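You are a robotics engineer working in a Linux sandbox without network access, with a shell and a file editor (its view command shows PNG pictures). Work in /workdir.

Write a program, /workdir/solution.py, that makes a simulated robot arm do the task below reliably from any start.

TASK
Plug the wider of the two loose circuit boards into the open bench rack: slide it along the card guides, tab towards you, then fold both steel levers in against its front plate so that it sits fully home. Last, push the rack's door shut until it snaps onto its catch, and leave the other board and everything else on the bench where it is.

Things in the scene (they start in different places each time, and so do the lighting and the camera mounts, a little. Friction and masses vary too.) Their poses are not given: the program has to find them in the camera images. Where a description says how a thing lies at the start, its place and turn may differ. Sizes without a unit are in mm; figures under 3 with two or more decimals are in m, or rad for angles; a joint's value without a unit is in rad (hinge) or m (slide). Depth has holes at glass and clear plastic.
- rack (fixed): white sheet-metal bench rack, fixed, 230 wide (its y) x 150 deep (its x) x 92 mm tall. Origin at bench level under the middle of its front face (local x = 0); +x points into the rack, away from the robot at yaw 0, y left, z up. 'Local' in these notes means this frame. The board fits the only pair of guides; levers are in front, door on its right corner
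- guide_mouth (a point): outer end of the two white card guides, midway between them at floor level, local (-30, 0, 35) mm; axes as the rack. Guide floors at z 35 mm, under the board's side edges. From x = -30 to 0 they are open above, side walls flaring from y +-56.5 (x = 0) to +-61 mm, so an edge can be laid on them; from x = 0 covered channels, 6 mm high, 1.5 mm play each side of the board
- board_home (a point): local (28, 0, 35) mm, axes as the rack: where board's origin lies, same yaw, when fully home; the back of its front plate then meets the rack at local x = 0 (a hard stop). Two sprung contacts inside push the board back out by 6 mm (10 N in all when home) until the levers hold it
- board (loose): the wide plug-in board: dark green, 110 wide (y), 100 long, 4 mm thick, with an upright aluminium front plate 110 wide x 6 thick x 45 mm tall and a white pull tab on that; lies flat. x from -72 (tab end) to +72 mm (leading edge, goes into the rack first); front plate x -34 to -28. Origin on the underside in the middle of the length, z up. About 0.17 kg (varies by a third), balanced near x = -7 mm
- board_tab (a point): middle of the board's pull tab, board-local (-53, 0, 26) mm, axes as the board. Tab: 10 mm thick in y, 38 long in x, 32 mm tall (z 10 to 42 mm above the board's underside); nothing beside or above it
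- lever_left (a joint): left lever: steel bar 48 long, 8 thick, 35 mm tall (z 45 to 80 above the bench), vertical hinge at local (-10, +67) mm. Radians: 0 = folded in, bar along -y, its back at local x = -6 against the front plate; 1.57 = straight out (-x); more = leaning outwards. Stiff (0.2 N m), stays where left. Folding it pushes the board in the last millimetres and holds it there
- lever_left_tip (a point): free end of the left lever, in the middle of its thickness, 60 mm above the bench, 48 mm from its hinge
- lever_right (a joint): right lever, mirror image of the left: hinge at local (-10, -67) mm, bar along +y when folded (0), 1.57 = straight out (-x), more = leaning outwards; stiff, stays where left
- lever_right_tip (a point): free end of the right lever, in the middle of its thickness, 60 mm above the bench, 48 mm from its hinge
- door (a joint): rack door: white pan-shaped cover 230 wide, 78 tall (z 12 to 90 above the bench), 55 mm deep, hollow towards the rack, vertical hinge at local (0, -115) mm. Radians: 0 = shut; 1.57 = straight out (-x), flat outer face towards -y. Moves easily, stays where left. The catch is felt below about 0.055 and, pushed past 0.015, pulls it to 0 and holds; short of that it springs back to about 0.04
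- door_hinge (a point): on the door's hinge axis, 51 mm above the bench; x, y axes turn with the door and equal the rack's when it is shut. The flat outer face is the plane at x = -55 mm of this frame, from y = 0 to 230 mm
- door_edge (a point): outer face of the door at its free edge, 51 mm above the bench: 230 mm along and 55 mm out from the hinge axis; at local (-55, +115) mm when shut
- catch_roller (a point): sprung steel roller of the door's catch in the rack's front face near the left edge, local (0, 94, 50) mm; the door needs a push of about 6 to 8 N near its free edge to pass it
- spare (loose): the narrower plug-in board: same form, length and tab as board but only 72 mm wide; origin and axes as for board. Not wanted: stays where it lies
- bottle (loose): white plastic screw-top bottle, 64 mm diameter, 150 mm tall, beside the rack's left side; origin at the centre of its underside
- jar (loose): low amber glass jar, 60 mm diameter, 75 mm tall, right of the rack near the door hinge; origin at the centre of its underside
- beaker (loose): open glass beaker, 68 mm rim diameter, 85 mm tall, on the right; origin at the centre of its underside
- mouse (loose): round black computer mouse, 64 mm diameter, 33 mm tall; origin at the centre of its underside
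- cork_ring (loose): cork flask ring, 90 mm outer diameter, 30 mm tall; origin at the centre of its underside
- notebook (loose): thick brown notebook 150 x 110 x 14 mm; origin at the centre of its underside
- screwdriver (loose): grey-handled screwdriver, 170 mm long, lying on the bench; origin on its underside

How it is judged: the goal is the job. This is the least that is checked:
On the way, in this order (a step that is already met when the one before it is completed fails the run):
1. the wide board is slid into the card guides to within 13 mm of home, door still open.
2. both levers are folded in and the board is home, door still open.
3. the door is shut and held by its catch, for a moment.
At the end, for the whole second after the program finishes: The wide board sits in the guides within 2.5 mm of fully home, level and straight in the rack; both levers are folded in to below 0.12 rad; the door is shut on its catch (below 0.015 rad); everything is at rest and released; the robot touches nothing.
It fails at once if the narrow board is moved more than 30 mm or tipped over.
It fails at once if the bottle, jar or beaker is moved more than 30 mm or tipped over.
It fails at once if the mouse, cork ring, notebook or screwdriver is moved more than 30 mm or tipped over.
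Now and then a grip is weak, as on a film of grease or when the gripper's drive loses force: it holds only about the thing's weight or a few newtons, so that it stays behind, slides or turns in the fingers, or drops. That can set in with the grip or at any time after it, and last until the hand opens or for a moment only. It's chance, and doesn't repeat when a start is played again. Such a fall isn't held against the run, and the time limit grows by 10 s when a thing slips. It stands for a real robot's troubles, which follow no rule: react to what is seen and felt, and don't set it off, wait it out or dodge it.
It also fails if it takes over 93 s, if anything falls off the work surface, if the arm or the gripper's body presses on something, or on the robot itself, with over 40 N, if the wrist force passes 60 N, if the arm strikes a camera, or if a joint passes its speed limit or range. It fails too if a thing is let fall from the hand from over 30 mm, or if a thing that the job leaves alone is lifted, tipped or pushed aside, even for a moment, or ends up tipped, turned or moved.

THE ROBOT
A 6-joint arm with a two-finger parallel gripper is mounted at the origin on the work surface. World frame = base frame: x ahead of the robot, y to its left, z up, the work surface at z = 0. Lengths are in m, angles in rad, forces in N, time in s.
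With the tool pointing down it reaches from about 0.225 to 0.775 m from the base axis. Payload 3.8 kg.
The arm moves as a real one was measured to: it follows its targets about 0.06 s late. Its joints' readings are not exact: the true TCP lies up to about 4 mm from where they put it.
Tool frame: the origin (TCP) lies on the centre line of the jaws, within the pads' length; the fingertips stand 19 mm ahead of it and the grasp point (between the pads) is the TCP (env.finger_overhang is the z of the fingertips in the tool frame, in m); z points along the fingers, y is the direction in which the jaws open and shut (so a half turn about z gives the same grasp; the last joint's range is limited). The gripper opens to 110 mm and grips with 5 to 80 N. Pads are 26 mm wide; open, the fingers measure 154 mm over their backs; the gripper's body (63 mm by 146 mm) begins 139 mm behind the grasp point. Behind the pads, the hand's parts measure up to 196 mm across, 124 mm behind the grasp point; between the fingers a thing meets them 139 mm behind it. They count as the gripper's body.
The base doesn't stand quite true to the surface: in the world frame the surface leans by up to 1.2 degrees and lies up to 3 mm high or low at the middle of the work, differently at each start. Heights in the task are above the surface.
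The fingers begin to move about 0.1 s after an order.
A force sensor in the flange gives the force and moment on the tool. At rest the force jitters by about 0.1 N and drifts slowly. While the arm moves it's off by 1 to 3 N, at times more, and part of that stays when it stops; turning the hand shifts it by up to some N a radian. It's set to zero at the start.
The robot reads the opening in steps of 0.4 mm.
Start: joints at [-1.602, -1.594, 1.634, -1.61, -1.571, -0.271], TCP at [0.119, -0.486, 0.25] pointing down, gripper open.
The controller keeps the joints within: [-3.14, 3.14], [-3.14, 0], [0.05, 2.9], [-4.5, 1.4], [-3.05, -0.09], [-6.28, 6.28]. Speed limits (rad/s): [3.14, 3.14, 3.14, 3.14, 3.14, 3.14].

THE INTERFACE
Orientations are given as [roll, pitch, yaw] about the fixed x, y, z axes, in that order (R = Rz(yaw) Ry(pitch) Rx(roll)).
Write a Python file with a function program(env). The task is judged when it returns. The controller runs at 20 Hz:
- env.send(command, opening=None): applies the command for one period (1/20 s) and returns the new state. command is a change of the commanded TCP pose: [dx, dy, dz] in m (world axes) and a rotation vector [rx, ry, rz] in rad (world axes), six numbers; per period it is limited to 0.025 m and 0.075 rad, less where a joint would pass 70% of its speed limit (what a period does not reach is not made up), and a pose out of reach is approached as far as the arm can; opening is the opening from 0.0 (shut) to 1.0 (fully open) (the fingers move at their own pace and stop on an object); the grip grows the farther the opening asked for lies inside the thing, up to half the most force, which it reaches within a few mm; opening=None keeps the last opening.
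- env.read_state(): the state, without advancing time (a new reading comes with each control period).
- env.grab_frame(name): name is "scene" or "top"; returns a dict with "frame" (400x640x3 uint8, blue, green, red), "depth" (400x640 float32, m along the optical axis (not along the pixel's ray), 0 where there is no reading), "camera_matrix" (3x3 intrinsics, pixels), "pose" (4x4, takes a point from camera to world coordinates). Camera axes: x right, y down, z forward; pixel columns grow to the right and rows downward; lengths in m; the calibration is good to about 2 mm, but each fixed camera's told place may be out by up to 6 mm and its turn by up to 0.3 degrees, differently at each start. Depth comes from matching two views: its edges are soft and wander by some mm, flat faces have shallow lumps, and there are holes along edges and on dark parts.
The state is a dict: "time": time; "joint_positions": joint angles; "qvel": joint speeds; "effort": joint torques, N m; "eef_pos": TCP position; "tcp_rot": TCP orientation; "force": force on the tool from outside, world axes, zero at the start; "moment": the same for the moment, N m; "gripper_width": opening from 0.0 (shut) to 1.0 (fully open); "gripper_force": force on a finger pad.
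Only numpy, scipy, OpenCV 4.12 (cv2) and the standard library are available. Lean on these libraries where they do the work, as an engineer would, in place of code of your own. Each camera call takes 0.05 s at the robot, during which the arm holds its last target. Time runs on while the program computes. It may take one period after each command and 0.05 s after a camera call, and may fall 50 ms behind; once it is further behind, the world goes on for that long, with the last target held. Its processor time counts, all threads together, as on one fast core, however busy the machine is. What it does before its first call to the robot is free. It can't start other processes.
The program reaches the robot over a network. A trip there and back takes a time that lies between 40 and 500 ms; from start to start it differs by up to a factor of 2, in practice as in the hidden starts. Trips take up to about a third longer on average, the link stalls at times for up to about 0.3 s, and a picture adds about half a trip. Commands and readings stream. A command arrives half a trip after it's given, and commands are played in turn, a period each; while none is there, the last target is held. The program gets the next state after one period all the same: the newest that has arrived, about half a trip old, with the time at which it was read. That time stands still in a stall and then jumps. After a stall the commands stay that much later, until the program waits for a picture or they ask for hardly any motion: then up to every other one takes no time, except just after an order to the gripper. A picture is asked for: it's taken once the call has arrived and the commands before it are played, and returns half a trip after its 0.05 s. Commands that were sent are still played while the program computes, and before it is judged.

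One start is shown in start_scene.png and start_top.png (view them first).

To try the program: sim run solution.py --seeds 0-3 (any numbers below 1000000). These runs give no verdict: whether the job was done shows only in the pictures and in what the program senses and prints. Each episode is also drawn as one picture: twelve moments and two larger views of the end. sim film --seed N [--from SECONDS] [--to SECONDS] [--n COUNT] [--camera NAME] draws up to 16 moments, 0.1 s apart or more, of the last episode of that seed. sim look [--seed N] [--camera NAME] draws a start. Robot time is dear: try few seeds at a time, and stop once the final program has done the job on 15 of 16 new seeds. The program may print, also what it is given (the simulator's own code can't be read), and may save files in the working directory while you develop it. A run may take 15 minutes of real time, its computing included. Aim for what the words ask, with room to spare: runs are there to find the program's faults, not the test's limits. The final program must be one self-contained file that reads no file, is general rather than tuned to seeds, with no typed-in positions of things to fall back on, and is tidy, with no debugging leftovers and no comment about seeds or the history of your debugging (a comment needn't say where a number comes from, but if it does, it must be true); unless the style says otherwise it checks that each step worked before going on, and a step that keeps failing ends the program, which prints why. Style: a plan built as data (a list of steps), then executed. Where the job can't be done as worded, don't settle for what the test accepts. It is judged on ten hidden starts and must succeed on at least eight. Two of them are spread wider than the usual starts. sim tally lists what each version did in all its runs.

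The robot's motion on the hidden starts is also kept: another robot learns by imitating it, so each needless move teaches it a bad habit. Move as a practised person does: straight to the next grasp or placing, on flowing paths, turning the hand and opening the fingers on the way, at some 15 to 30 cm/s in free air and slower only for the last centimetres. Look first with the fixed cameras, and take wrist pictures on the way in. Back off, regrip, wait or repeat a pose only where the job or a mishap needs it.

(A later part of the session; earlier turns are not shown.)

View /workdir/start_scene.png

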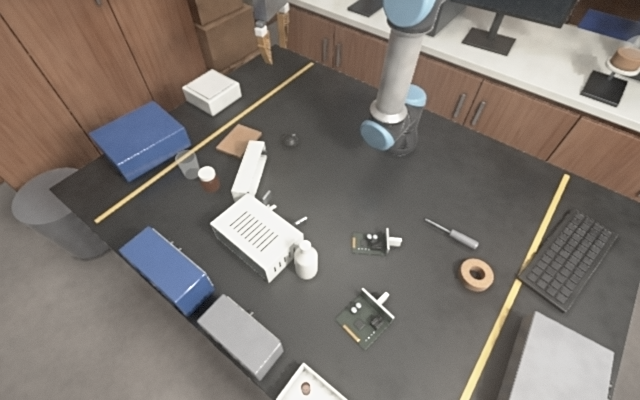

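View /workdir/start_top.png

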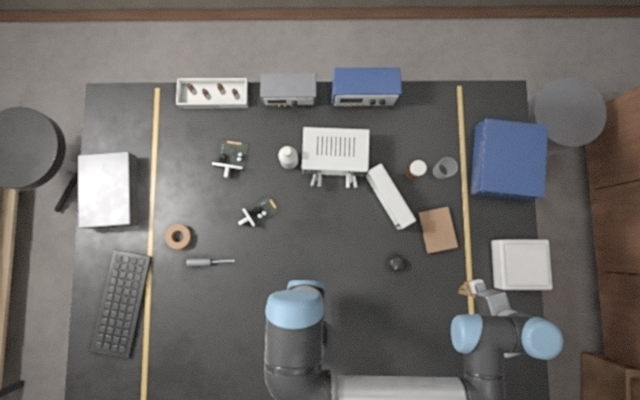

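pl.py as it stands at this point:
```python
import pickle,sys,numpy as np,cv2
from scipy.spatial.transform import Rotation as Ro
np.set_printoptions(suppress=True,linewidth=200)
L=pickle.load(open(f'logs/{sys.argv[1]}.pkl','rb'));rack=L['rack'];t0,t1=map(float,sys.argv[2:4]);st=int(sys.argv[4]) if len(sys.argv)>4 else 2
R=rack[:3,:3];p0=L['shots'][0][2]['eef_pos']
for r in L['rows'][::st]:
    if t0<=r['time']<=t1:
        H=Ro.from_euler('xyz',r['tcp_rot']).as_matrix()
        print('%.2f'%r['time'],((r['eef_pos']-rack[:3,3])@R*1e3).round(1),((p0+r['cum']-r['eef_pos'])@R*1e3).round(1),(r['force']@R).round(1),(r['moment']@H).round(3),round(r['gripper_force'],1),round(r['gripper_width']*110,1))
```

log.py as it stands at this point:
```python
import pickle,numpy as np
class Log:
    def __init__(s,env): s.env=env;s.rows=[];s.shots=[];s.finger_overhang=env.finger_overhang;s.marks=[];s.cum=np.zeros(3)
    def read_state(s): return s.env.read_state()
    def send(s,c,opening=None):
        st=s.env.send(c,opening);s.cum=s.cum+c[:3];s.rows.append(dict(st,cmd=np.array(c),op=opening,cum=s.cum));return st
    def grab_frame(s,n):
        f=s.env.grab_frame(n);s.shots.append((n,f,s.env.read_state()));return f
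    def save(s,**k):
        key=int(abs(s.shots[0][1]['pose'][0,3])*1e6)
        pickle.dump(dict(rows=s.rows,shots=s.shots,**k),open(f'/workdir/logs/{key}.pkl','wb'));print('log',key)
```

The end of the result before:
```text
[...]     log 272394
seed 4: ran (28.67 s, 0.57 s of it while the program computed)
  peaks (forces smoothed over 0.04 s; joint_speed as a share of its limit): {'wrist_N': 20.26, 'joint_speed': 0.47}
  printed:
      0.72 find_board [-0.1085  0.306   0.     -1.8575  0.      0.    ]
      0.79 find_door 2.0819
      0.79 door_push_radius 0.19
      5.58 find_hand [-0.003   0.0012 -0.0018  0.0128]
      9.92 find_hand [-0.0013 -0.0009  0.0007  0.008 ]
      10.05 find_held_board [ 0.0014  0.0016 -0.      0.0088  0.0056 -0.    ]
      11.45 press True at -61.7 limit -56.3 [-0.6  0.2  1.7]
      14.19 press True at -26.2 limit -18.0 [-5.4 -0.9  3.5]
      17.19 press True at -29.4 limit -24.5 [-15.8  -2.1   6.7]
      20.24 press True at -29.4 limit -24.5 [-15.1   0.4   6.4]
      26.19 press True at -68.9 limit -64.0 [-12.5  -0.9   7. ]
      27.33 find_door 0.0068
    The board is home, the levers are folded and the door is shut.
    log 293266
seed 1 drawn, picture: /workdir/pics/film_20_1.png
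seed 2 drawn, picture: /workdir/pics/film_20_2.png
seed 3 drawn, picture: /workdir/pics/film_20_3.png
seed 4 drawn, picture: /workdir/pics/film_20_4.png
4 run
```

View /workdir/pics/film_20_2.png

```bash
cd /workdir; sim tally | tail -3; python3 pl.py 282224 19.5 27 3; python3 pl.py 272394 9.2 13.5 2
cat > sp.py <<'E'
import pickle,sys,numpy as np,cv2
im=np.full((220*len(sys.argv[1:]),1800,3),255,np.uint8)
for k,key in enumerate(sys.argv[1:]):
    L=pickle.load(open(f'logs/{key}.pkl','rb'));r=L['rows'];t=np.array([x['time'] for x in r]);v=np.array([np.linalg.norm(x['cmd'][:3]) for x in r])*20;z=np.array([x['eef_pos'][2] for x in r]);f=np.array([np.linalg.norm(x['force']) for x in r])
    for y,c in((v*600,(0,0,255)),(z*600,(255,0,0)),(f*5,(0,150,0))): cv2.polylines(im,[np.c_[t*58,220*k+210-y].astype(np.int32)],False,c)
    for s in range(0,31,2): cv2.putText(im,str(s),(s*58,220*k+219),0,.4,0)
cv2.imwrite('a.png',im)
E
python3 sp.py 298884 282224 272394 293266
```

View /workdir/a.png

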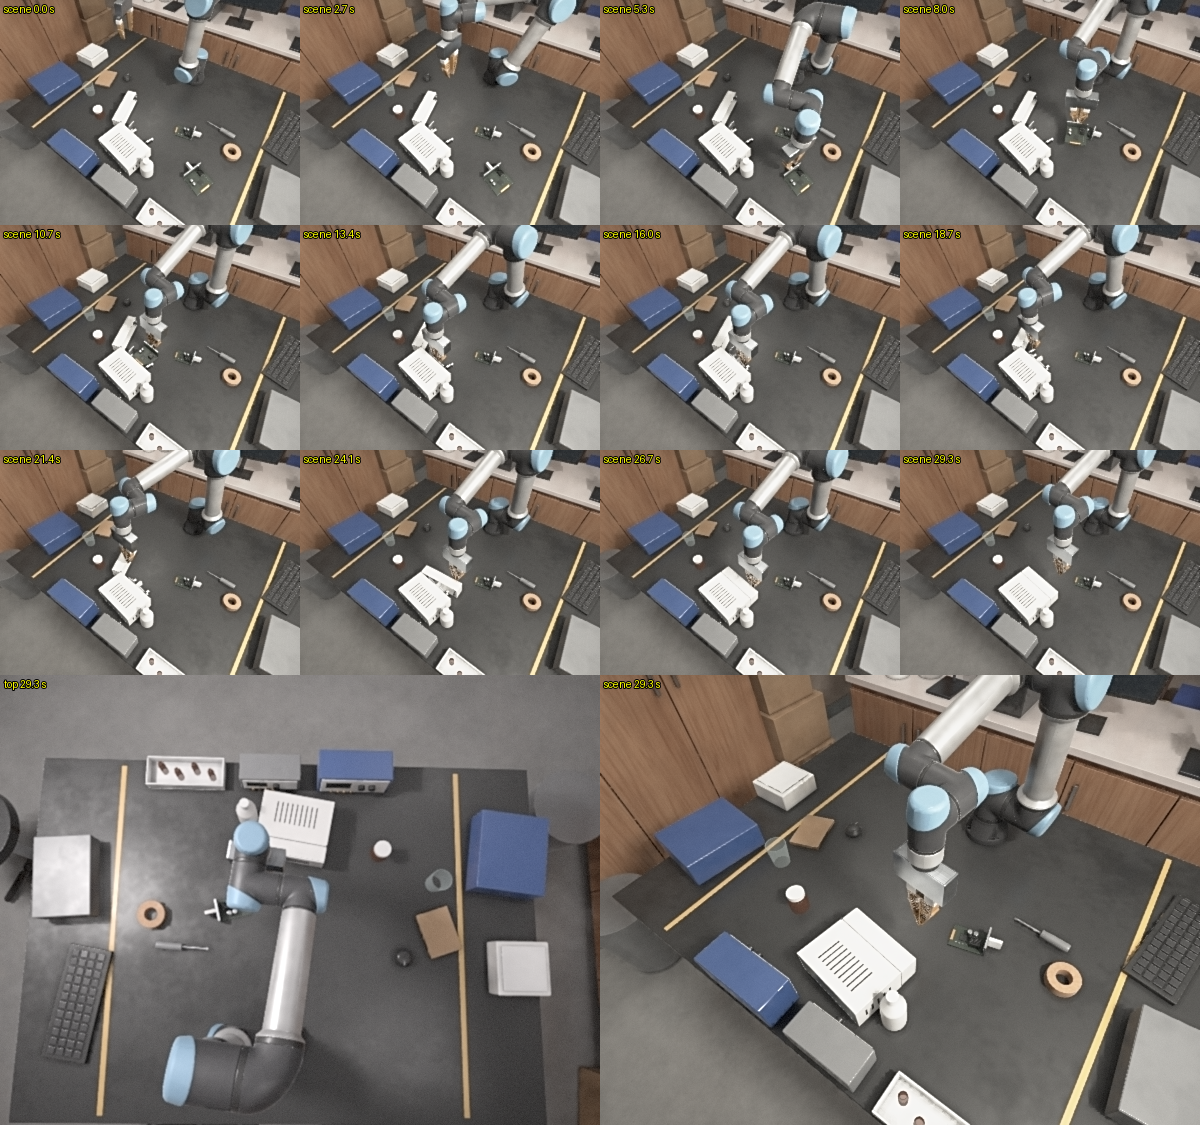

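```text
version 7, run.py: 2 runs, on seeds 0-1; peak wrist force 30 N, highest fall 0 mm, largest shift of a thing to be left alone 0 mm
version 8, run.py: 4 runs, on seeds 1-4; peak wrist force 22 N, highest fall 0 mm, largest shift of a thing to be left alone 0 mm
The program as it stands hasn't run.
19.52 [-33.8 -39.8  74.8] [2.4 0.3 0.3] [-9.  -3.3  1.6] [-0.747 -1.882 -0.012] 3.1 0.4
19.68 [-32.3 -39.7  74.7] [1.9 0.1 0.3] [-10.1  -1.6   2.2] [-0.154 -2.21  -0.038] 3.6 0.4
19.82 [-31.5 -39.6  74.7] [ 1.9 -0.   0.3] [-10.6  -0.9   2.3] [ 0.025 -2.365 -0.056] 3.8 0.4
19.98 [-30.4 -39.4  74.7] [ 2.2 -0.2  0.3] [-10.9  -0.4   2.3] [ 0.188 -2.484 -0.054] 3.9 0.4
20.12 [-29.4 -39.3  74.6] [ 2.1 -0.3  0.4] [-13.6   0.3   3.5] [ 0.471 -3.34  -0.079] 5.3 0.4
20.27 [-28.8 -39.3  74.5] [ 2.2 -0.3  0.5] [-17.4   0.4   4.8] [ 0.448 -4.522 -0.061] 7.1 0.4
20.42 [-28.5 -39.3  74.4] [-1.4 -0.3  0.6] [-21.4   0.1   6.3] [ 0.389 -5.756 -0.043] 9.1 0.4
20.57 [-29.5 -39.5  74.6] [-6.9 -0.1  7.1] [-1.4 -1.2 -0.6] [-0.061  0.326  0.059] 0.0 0.4
20.73 [-36.5 -39.5  79.7] [ 0.1 -0.1 25. ] [-3.1 -0.7 -1.7] [-0.038 -0.082  0.046] 0.0 0.4
20.88 [-36.6 -39.6 100.5] [-2.  -5.4 24.1] [-2.9 -1.3 -0.5] [-0.037  0.015  0.039] 0.0 0.4
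21.02 [-37.8 -43.5 123.1] [-10.  -23.1   4.9] [-1.9  1.6  1.7] [0.175 0.127 0.04 ] 0.0 0.4
21.18 [-46.  -62.7 128.3] [-16.8 -39.3  -0.3] [-2.7  0.5  0.3] [0.148 0.117 0.038] 0.0 0.4
21.32 [-60.5 -96.6 128. ] [-18.5 -43.7   0. ] [-2.9  0.2  0.6] [-0.019  0.031  0.022] 0.0 0.4
21.48 [ -76.7 -135.2  128. ] [-18.5 -43.6  -0. ] [-2.5 -1.   0.1] [-0.051  0.023  0.053] 0.0 0.4
21.62 [ -92.9 -173.6  128. ] [-18.5 -43.6  -0. ] [-3.7 -0.2 -0.2] [-0.05   0.013  0.04 ] 0.0 0.4
21.77 [-109.1 -211.9  128. ] [-16.5 -38.9  -0. ] [-3.  -1.5  0.3] [-0.048  0.009  0.04 ] 0.0 0.4
21.92 [-123.2 -245.3  128.1] [-10.3 -24.2  -5.6] [-2.2 -2.   0.8] [-0.172 -0.033  0.027] 0.0 0.4
22.07 [-132.3 -267.3  124.7] [ -2.6  -5.5 -22.3] [-2.3 -2.1  1.8] [-0.175 -0.066  0.033] 0.0 0.4
22.22 [-134.8 -273.1  106.7] [ -5.1   7.3 -14.7] [-1.8 -1.5  0.3] [-0.119  0.037  0.036] 0.0 0.4
22.38 [-139.1 -267.4   92.3] [-16.   22.4  -0.3] [-0.8 -2.9 -0.6] [-0.257  0.215  0.04 ] 0.0 0.4
22.52 [-152.6 -248.5   91.9] [-20.3  31.    0.1] [-1.5 -2.8 -0.1] [-0.513  0.262  0.035] 0.6 0.4
22.68 [-170.6 -221.4   92. ] [-16.3  33.4  -0. ] [-2.4 -2.3 -0.1] [-0.246  0.057  0.046] 0.3 0.4
22.82 [-185.1 -192.1   92.1] [-11.4  35.4  -0.1] [-2.5 -1.8  0. ] [-0.193  0.003  0.032] 0.2 0.4
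22.98 [-195.3 -161.1   92.1] [-5.9 36.7 -0.1] [-3.5 -2.6 -0.4] [-0.255 -0.011  0.031] 0.3 0.4
23.12 [-200.8 -128.9   92.1] [ 0.2 37.2 -0.1] [-3.7 -2.4  0.9] [-0.238 -0.053  0.052] 0.3 0.4
23.27 [-200.9  -96.2   92.1] [ 6.3 36.6 -0.1] [-3.3 -1.7 -0.3] [-0.227 -0.086  0.057] 0.3 0.4
23.43 [-195.6  -64.    92.1] [12.3 35.1 -0.1] [-3.3 -1.9  0.4] [-0.204 -0.092  0.05 ] 0.2 0.4
23.57 [-185.   -33.    92.1] [18.  32.5 -0.1] [-3.1 -1.6  0.5] [-0.181 -0.114  0.058] 0.2 0.4
23.73 [-169.4   -4.3   92.1] [23.1 29.1 -0. ] [-3.2 -1.6  0.2] [-0.147 -0.145  0.045] 0.2 0.4
23.88 [-149.3   21.5   92.1] [27.6 24.9 -0. ] [-3.8 -1.5 -0.3] [-0.121 -0.136  0.042] 0.2 0.4
24.02 [-125.3   43.5   92. ] [28.6 18.5 -0. ] [-4.2 -1.6 -0.4] [-0.09  -0.148  0.055] 0.2 0.4
24.18 [-99.8  60.4  92. ] [16.5  8.6 -0. ] [-1.8  0.1  0.3] [0.004 0.087 0.049] 0.2 0.4
24.32 [-84.4  68.4  91.9] [2.6 1.3 0.1] [-2.3 -0.6  0.3] [-0.023  0.082  0.044] 0.2 0.4
24.48 [-81.7  69.8  91.9] [ 1.5 -0.1  0.1] [-3.  -1.3  0.1] [-0.039  0.006  0.04 ] 0.0 0.4
24.62 [-80.8  69.8  92. ] [ 1.7 -0.   0. ] [-3.  -1.1  0.2] [-0.025 -0.076  0.039] 0.1 0.4
24.77 [-79.3  69.7  92. ] [ 2.2 -0.   0. ] [-3.4 -1.1  0.1] [ 0.003 -0.104  0.05 ] 0.2 0.4
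24.93 [-77.8  69.8  91.9] [ 2.  -0.1  0.1] [-8.4 -0.8  2.8] [ 0.082 -1.81   0.002] 2.9 0.4
25.07 [-77.2  69.9  91.7] [ 2.1 -0.2  0.3] [-15.7  -1.1   5.9] [ 0.055 -4.138 -0.03 ] 6.4 0.4
25.23 [-76.8  70.   91.6] [ 2.3 -0.3  0.5] [-20.1  -0.9   7.8] [ 0.013 -5.518 -0.046] 8.5 0.4
25.38 [-76.1  70.2  91.6] [ 2.  -0.4  0.4] [-17.2   0.8   5.3] [ 0.587 -4.585 -0.044] 7.0 0.4
25.52 [-75.6  70.3  91.6] [ 2.3 -0.6  0.4] [-17.    1.4   5.8] [ 0.824 -4.469 -0.063] 6.8 0.4
25.68 [-74.8  70.4  91.5] [ 2.2 -0.7  0.5] [-15.5   2.4   4.2] [ 1.178 -4.039 -0.069] 6.1 0.4
25.82 [-74.2  70.5  91.5] [ 2.1 -0.8  0.5] [-14.2   2.9   2.4] [ 1.346 -3.58  -0.07 ] 5.5 0.4
25.98 [-73.4  70.5  91.4] [ 2.2 -0.7  0.6] [-11.9   2.5   0.8] [ 1.256 -2.973 -0.044] 4.5 0.4
26.12 [-72.5  70.3  91.4] [ 2.  -0.6  0.6] [-10.1   1.8  -0.5] [ 0.998 -2.354 -0.026] 3.5 0.4
26.27 [-71.4  70.2  91.6] [ 2.  -0.4  0.5] [-8.   0.7 -0.7] [ 0.642 -1.57  -0.01 ] 2.4 0.4
26.43 [-70.   69.9  91.8] [ 1.9 -0.2  0.2] [-5.  -0.5 -0.5] [ 0.198 -0.58   0.038] 0.9 0.4
26.57 [-68.4  69.8  92. ] [ 1.8 -0.   0. ] [-3.3 -1.6 -0.1] [-0.031 -0.213  0.052] 0.6 0.4
26.72 [-67.9  69.8  91.7] [ 2.3 -0.1  0.3] [-15.4  -2.4   5.6] [-0.234 -3.938  0.049] 6.1 0.4
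26.88 [-67.6  69.8  91.5] [-5.8 -0.1  0.5] [-23.2  -2.8   9.7] [-0.407 -6.457  0.055] 10.1 0.4
9.27 [-197.3    0.5   82.5] [ 0.9 -0.1 -0.1] [-2.3  0.4 -2.1] [0.019 0.146 0.01 ] 40.0 7.8
9.37 [-197.2    0.4   82.4] [ 6.8 -0.4 -2.3] [-2.9  0.4 -1.9] [ 0.013  0.224 -0.006] 40.0 7.8
9.47 [-194.3    0.3   81.4] [15.6 -0.8 -5.6] [-3.4 -0.1 -1.2] [ 0.004  0.344 -0.01 ] 40.0 7.8
9.57 [-185.6   -0.2   78.3] [17.6 -0.7 -6. ] [-2.7 -0.6 -1. ] [0.006 0.32  0.002] 40.0 7.8
9.67 [-173.4   -0.7   74. ] [12.9 -0.3 -3.6] [-1.1 -0.4 -2.1] [0.045 0.008 0.003] 40.0 7.8
9.77 [-164.7   -0.8   71.1] [11.6 -0.1 -2.6] [-1.7  0.2 -1.7] [ 0.031  0.141 -0.01 ] 40.0 7.8
9.87 [-157.3   -0.9   69.3] [10.1 -0.1 -2.2] [-2.3  0.2 -2. ] [ 0.029  0.159 -0.009] 40.0 7.8
9.97 [-150.1   -0.9   67.6] [ 3.7 -0.1 -0.7] [-1.4 -0.6 -2.6] [0.02  0.018 0.001] 40.0 7.8
10.07 [-146.7   -0.9   66.8] [ 0.3 -0.1  0.1] [-1.3  0.5 -2.6] [ 0.029  0.03  -0.005] 40.0 7.8
10.17 [-146.5   -0.9   66.7] [ 0.1 -0.1 -1.3] [-1.9  0.2 -2.3] [ 0.013  0.164 -0.009] 40.0 7.8
10.27 [-146.5   -0.9   66.1] [ 0.1 -0.  -1.9] [-2.  -0.3 -2. ] [ 0.023  0.157 -0.006] 40.0 7.8
10.37 [-146.6   -0.9   64.6] [ 0.1 -0.1 -1.7] [-2.6  0.2 -2.7] [ 0.037  0.166 -0.005] 40.0 7.8
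10.47 [-146.5   -0.9   63.6] [ 0.1 -0.1 -1.9] [-2.5  0.2 -2. ] [ 0.023  0.16  -0.015] 40.0 7.8
10.57 [-146.6   -0.9   62.2] [ 0.1 -0.1 -1.6] [-2.1  0.4 -2.2] [ 0.013  0.154 -0.006] 40.0 7.8
10.67 [-146.5   -0.9   61.1] [ 0.1 -0.  -1.9] [-2.1 -0.1 -1. ] [ 0.065  0.103 -0.011] 40.0 7.8
10.77 [-146.4   -1.    59.9] [ 2.3  0.  -0.1] [-2.2  0.1 -0.3] [ 0.047  0.077 -0.01 ] 40.0 7.8
10.86 [-145.9   -1.    59.3] [ 4.6 -0.   1.2] [-2.7  0.2 -0.1] [0.107 0.152 0.003] 40.0 7.8
10.97 [-142.9   -1.    60.1] [4.6 0.  0.9] [-2.3  0.2 -1.2] [0.065 0.116 0.02 ] 40.0 7.8
11.07 [-140.    -1.    60.7] [ 4.6 -0.   0.4] [-2.2  0.1 -1.7] [0.05  0.129 0.006] 40.0 7.8
11.17 [-137.1   -1.    61. ] [ 4.7 -0.   0.1] [-2.2  0.1 -1.8] [ 0.054  0.125 -0.011] 40.0 7.8
11.27 [-134.1   -0.9   61. ] [ 4.7 -0.   0.1] [-2.7 -0.  -2.1] [ 0.061  0.141 -0.01 ] 40.0 7.8
11.37 [-131.1   -1.    61. ] [ 4.7 -0.   0.1] [-2.2  0.3 -1.1] [0.067 0.133 0.   ] 40.0 7.8
11.46 [-128.4   -1.    61. ] [ 4.9 -0.   0.1] [-2.7 -0.1 -1.6] [0.061 0.128 0.008] 40.0 7.8
11.57 [-125.1   -1.    61. ] [ 5.9 -0.   0.2] [-2.8  0.4 -1.2] [0.07  0.143 0.003] 40.0 7.8
11.67 [-122.   -1.   61.] [ 8.7 -0.   0.5] [-2.9 -0.  -1.5] [0.068 0.252 0.005] 40.0 7.8
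11.77 [-116.6   -0.9   61.3] [ 9.3 -0.   0.6] [-2.5 -0.4 -1.8] [ 0.068  0.16  -0.002] 40.0 7.8
11.87 [-110.6   -0.9   61.6] [ 9.3 -0.   0.6] [-1.4  0.1 -2.6] [0.035 0.161 0.001] 40.0 7.8
11.97 [-104.7   -0.9   61.9] [ 9.3 -0.1  0.7] [-1.9  0.1 -2.4] [ 0.025  0.164 -0.01 ] 40.0 7.8
12.07 [-98.8  -0.9  62.2] [10.2  0.   0.3] [-2.3 -0.4 -2.5] [ 0.037  0.157 -0.016] 40.0 7.8
12.17 [-92.4  -0.9  62.4] [10.8  0.1  0.1] [-2.  -0.1 -2.1] [ 0.028  0.159 -0.004] 40.0 7.8
12.27 [-85.3  -0.8  62.6] [10.7  0.2  0. ] [-2.2  0.1  0. ] [ 0.025  0.06  -0.011] 0.0 14.6
12.37 [-78.4  -0.7  62.6] [10.8  0.2  0. ] [-3.  -0.3 -0.4] [ 0.07   0.216 -0.008] 0.2 16.0
12.47 [-71.4  -0.6  62.6] [10.8  0.2  0. ] [-2.8 -0.2 -0.7] [0.025 0.214 0.001] 0.2 16.0
12.57 [-64.4  -0.5  62.6] [10.8  0.2  0. ] [-2.1  0.  -0.2] [ 0.022  0.182 -0.001] 0.2 16.0
12.67 [-57.5  -0.4  62.6] [10.8  0.2  0. ] [-2.7  0.1 -0.1] [0.029 0.211 0.002] 0.2 16.0
12.76 [-51.1  -0.3  62.6] [11.3  0.2  0. ] [-2.7 -0.1 -0.3] [ 0.032  0.215 -0.008] 0.2 16.0
12.87 [-43.5  -0.2  62.6] [10.8  0.2  0. ] [-2.7  0.1 -0.4] [ 0.026  0.207 -0.01 ] 0.2 16.0
12.97 [-36.6  -0.1  62.6] [8.6 0.1 0. ] [-1.8 -0.2 -0.6] [0.063 0.198 0.008] 0.2 16.0
13.07 [-30.1  -0.1  62.6] [ 2.1  0.1 -0.1] [-1.7  0.2 -0.5] [0.054 0.033 0.007] 0.2 16.0
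13.17 [-27.9  -0.   62.5] [1. 0. 0.] [-2.5 -0.2 -0.1] [0.055 0.154 0.013] 0.2 16.0
13.27 [-27.7   0.   62.5] [ 2.2 -0.   0.1] [-3.1 -0.3 -0.8] [0.061 0.255 0.008] 0.2 16.0
13.37 [-26.3  -0.   62.6] [1.6 0.  0. ] [-2.3 -0.1 -0.6] [0.057 0.172 0.011] 0.2 16.0
13.47 [-25.5   0.   62.5] [ 2.1 -0.   0.1] [-4.9  0.4  0.6] [-0.081  0.99   0.035] 1.5 16.0
```

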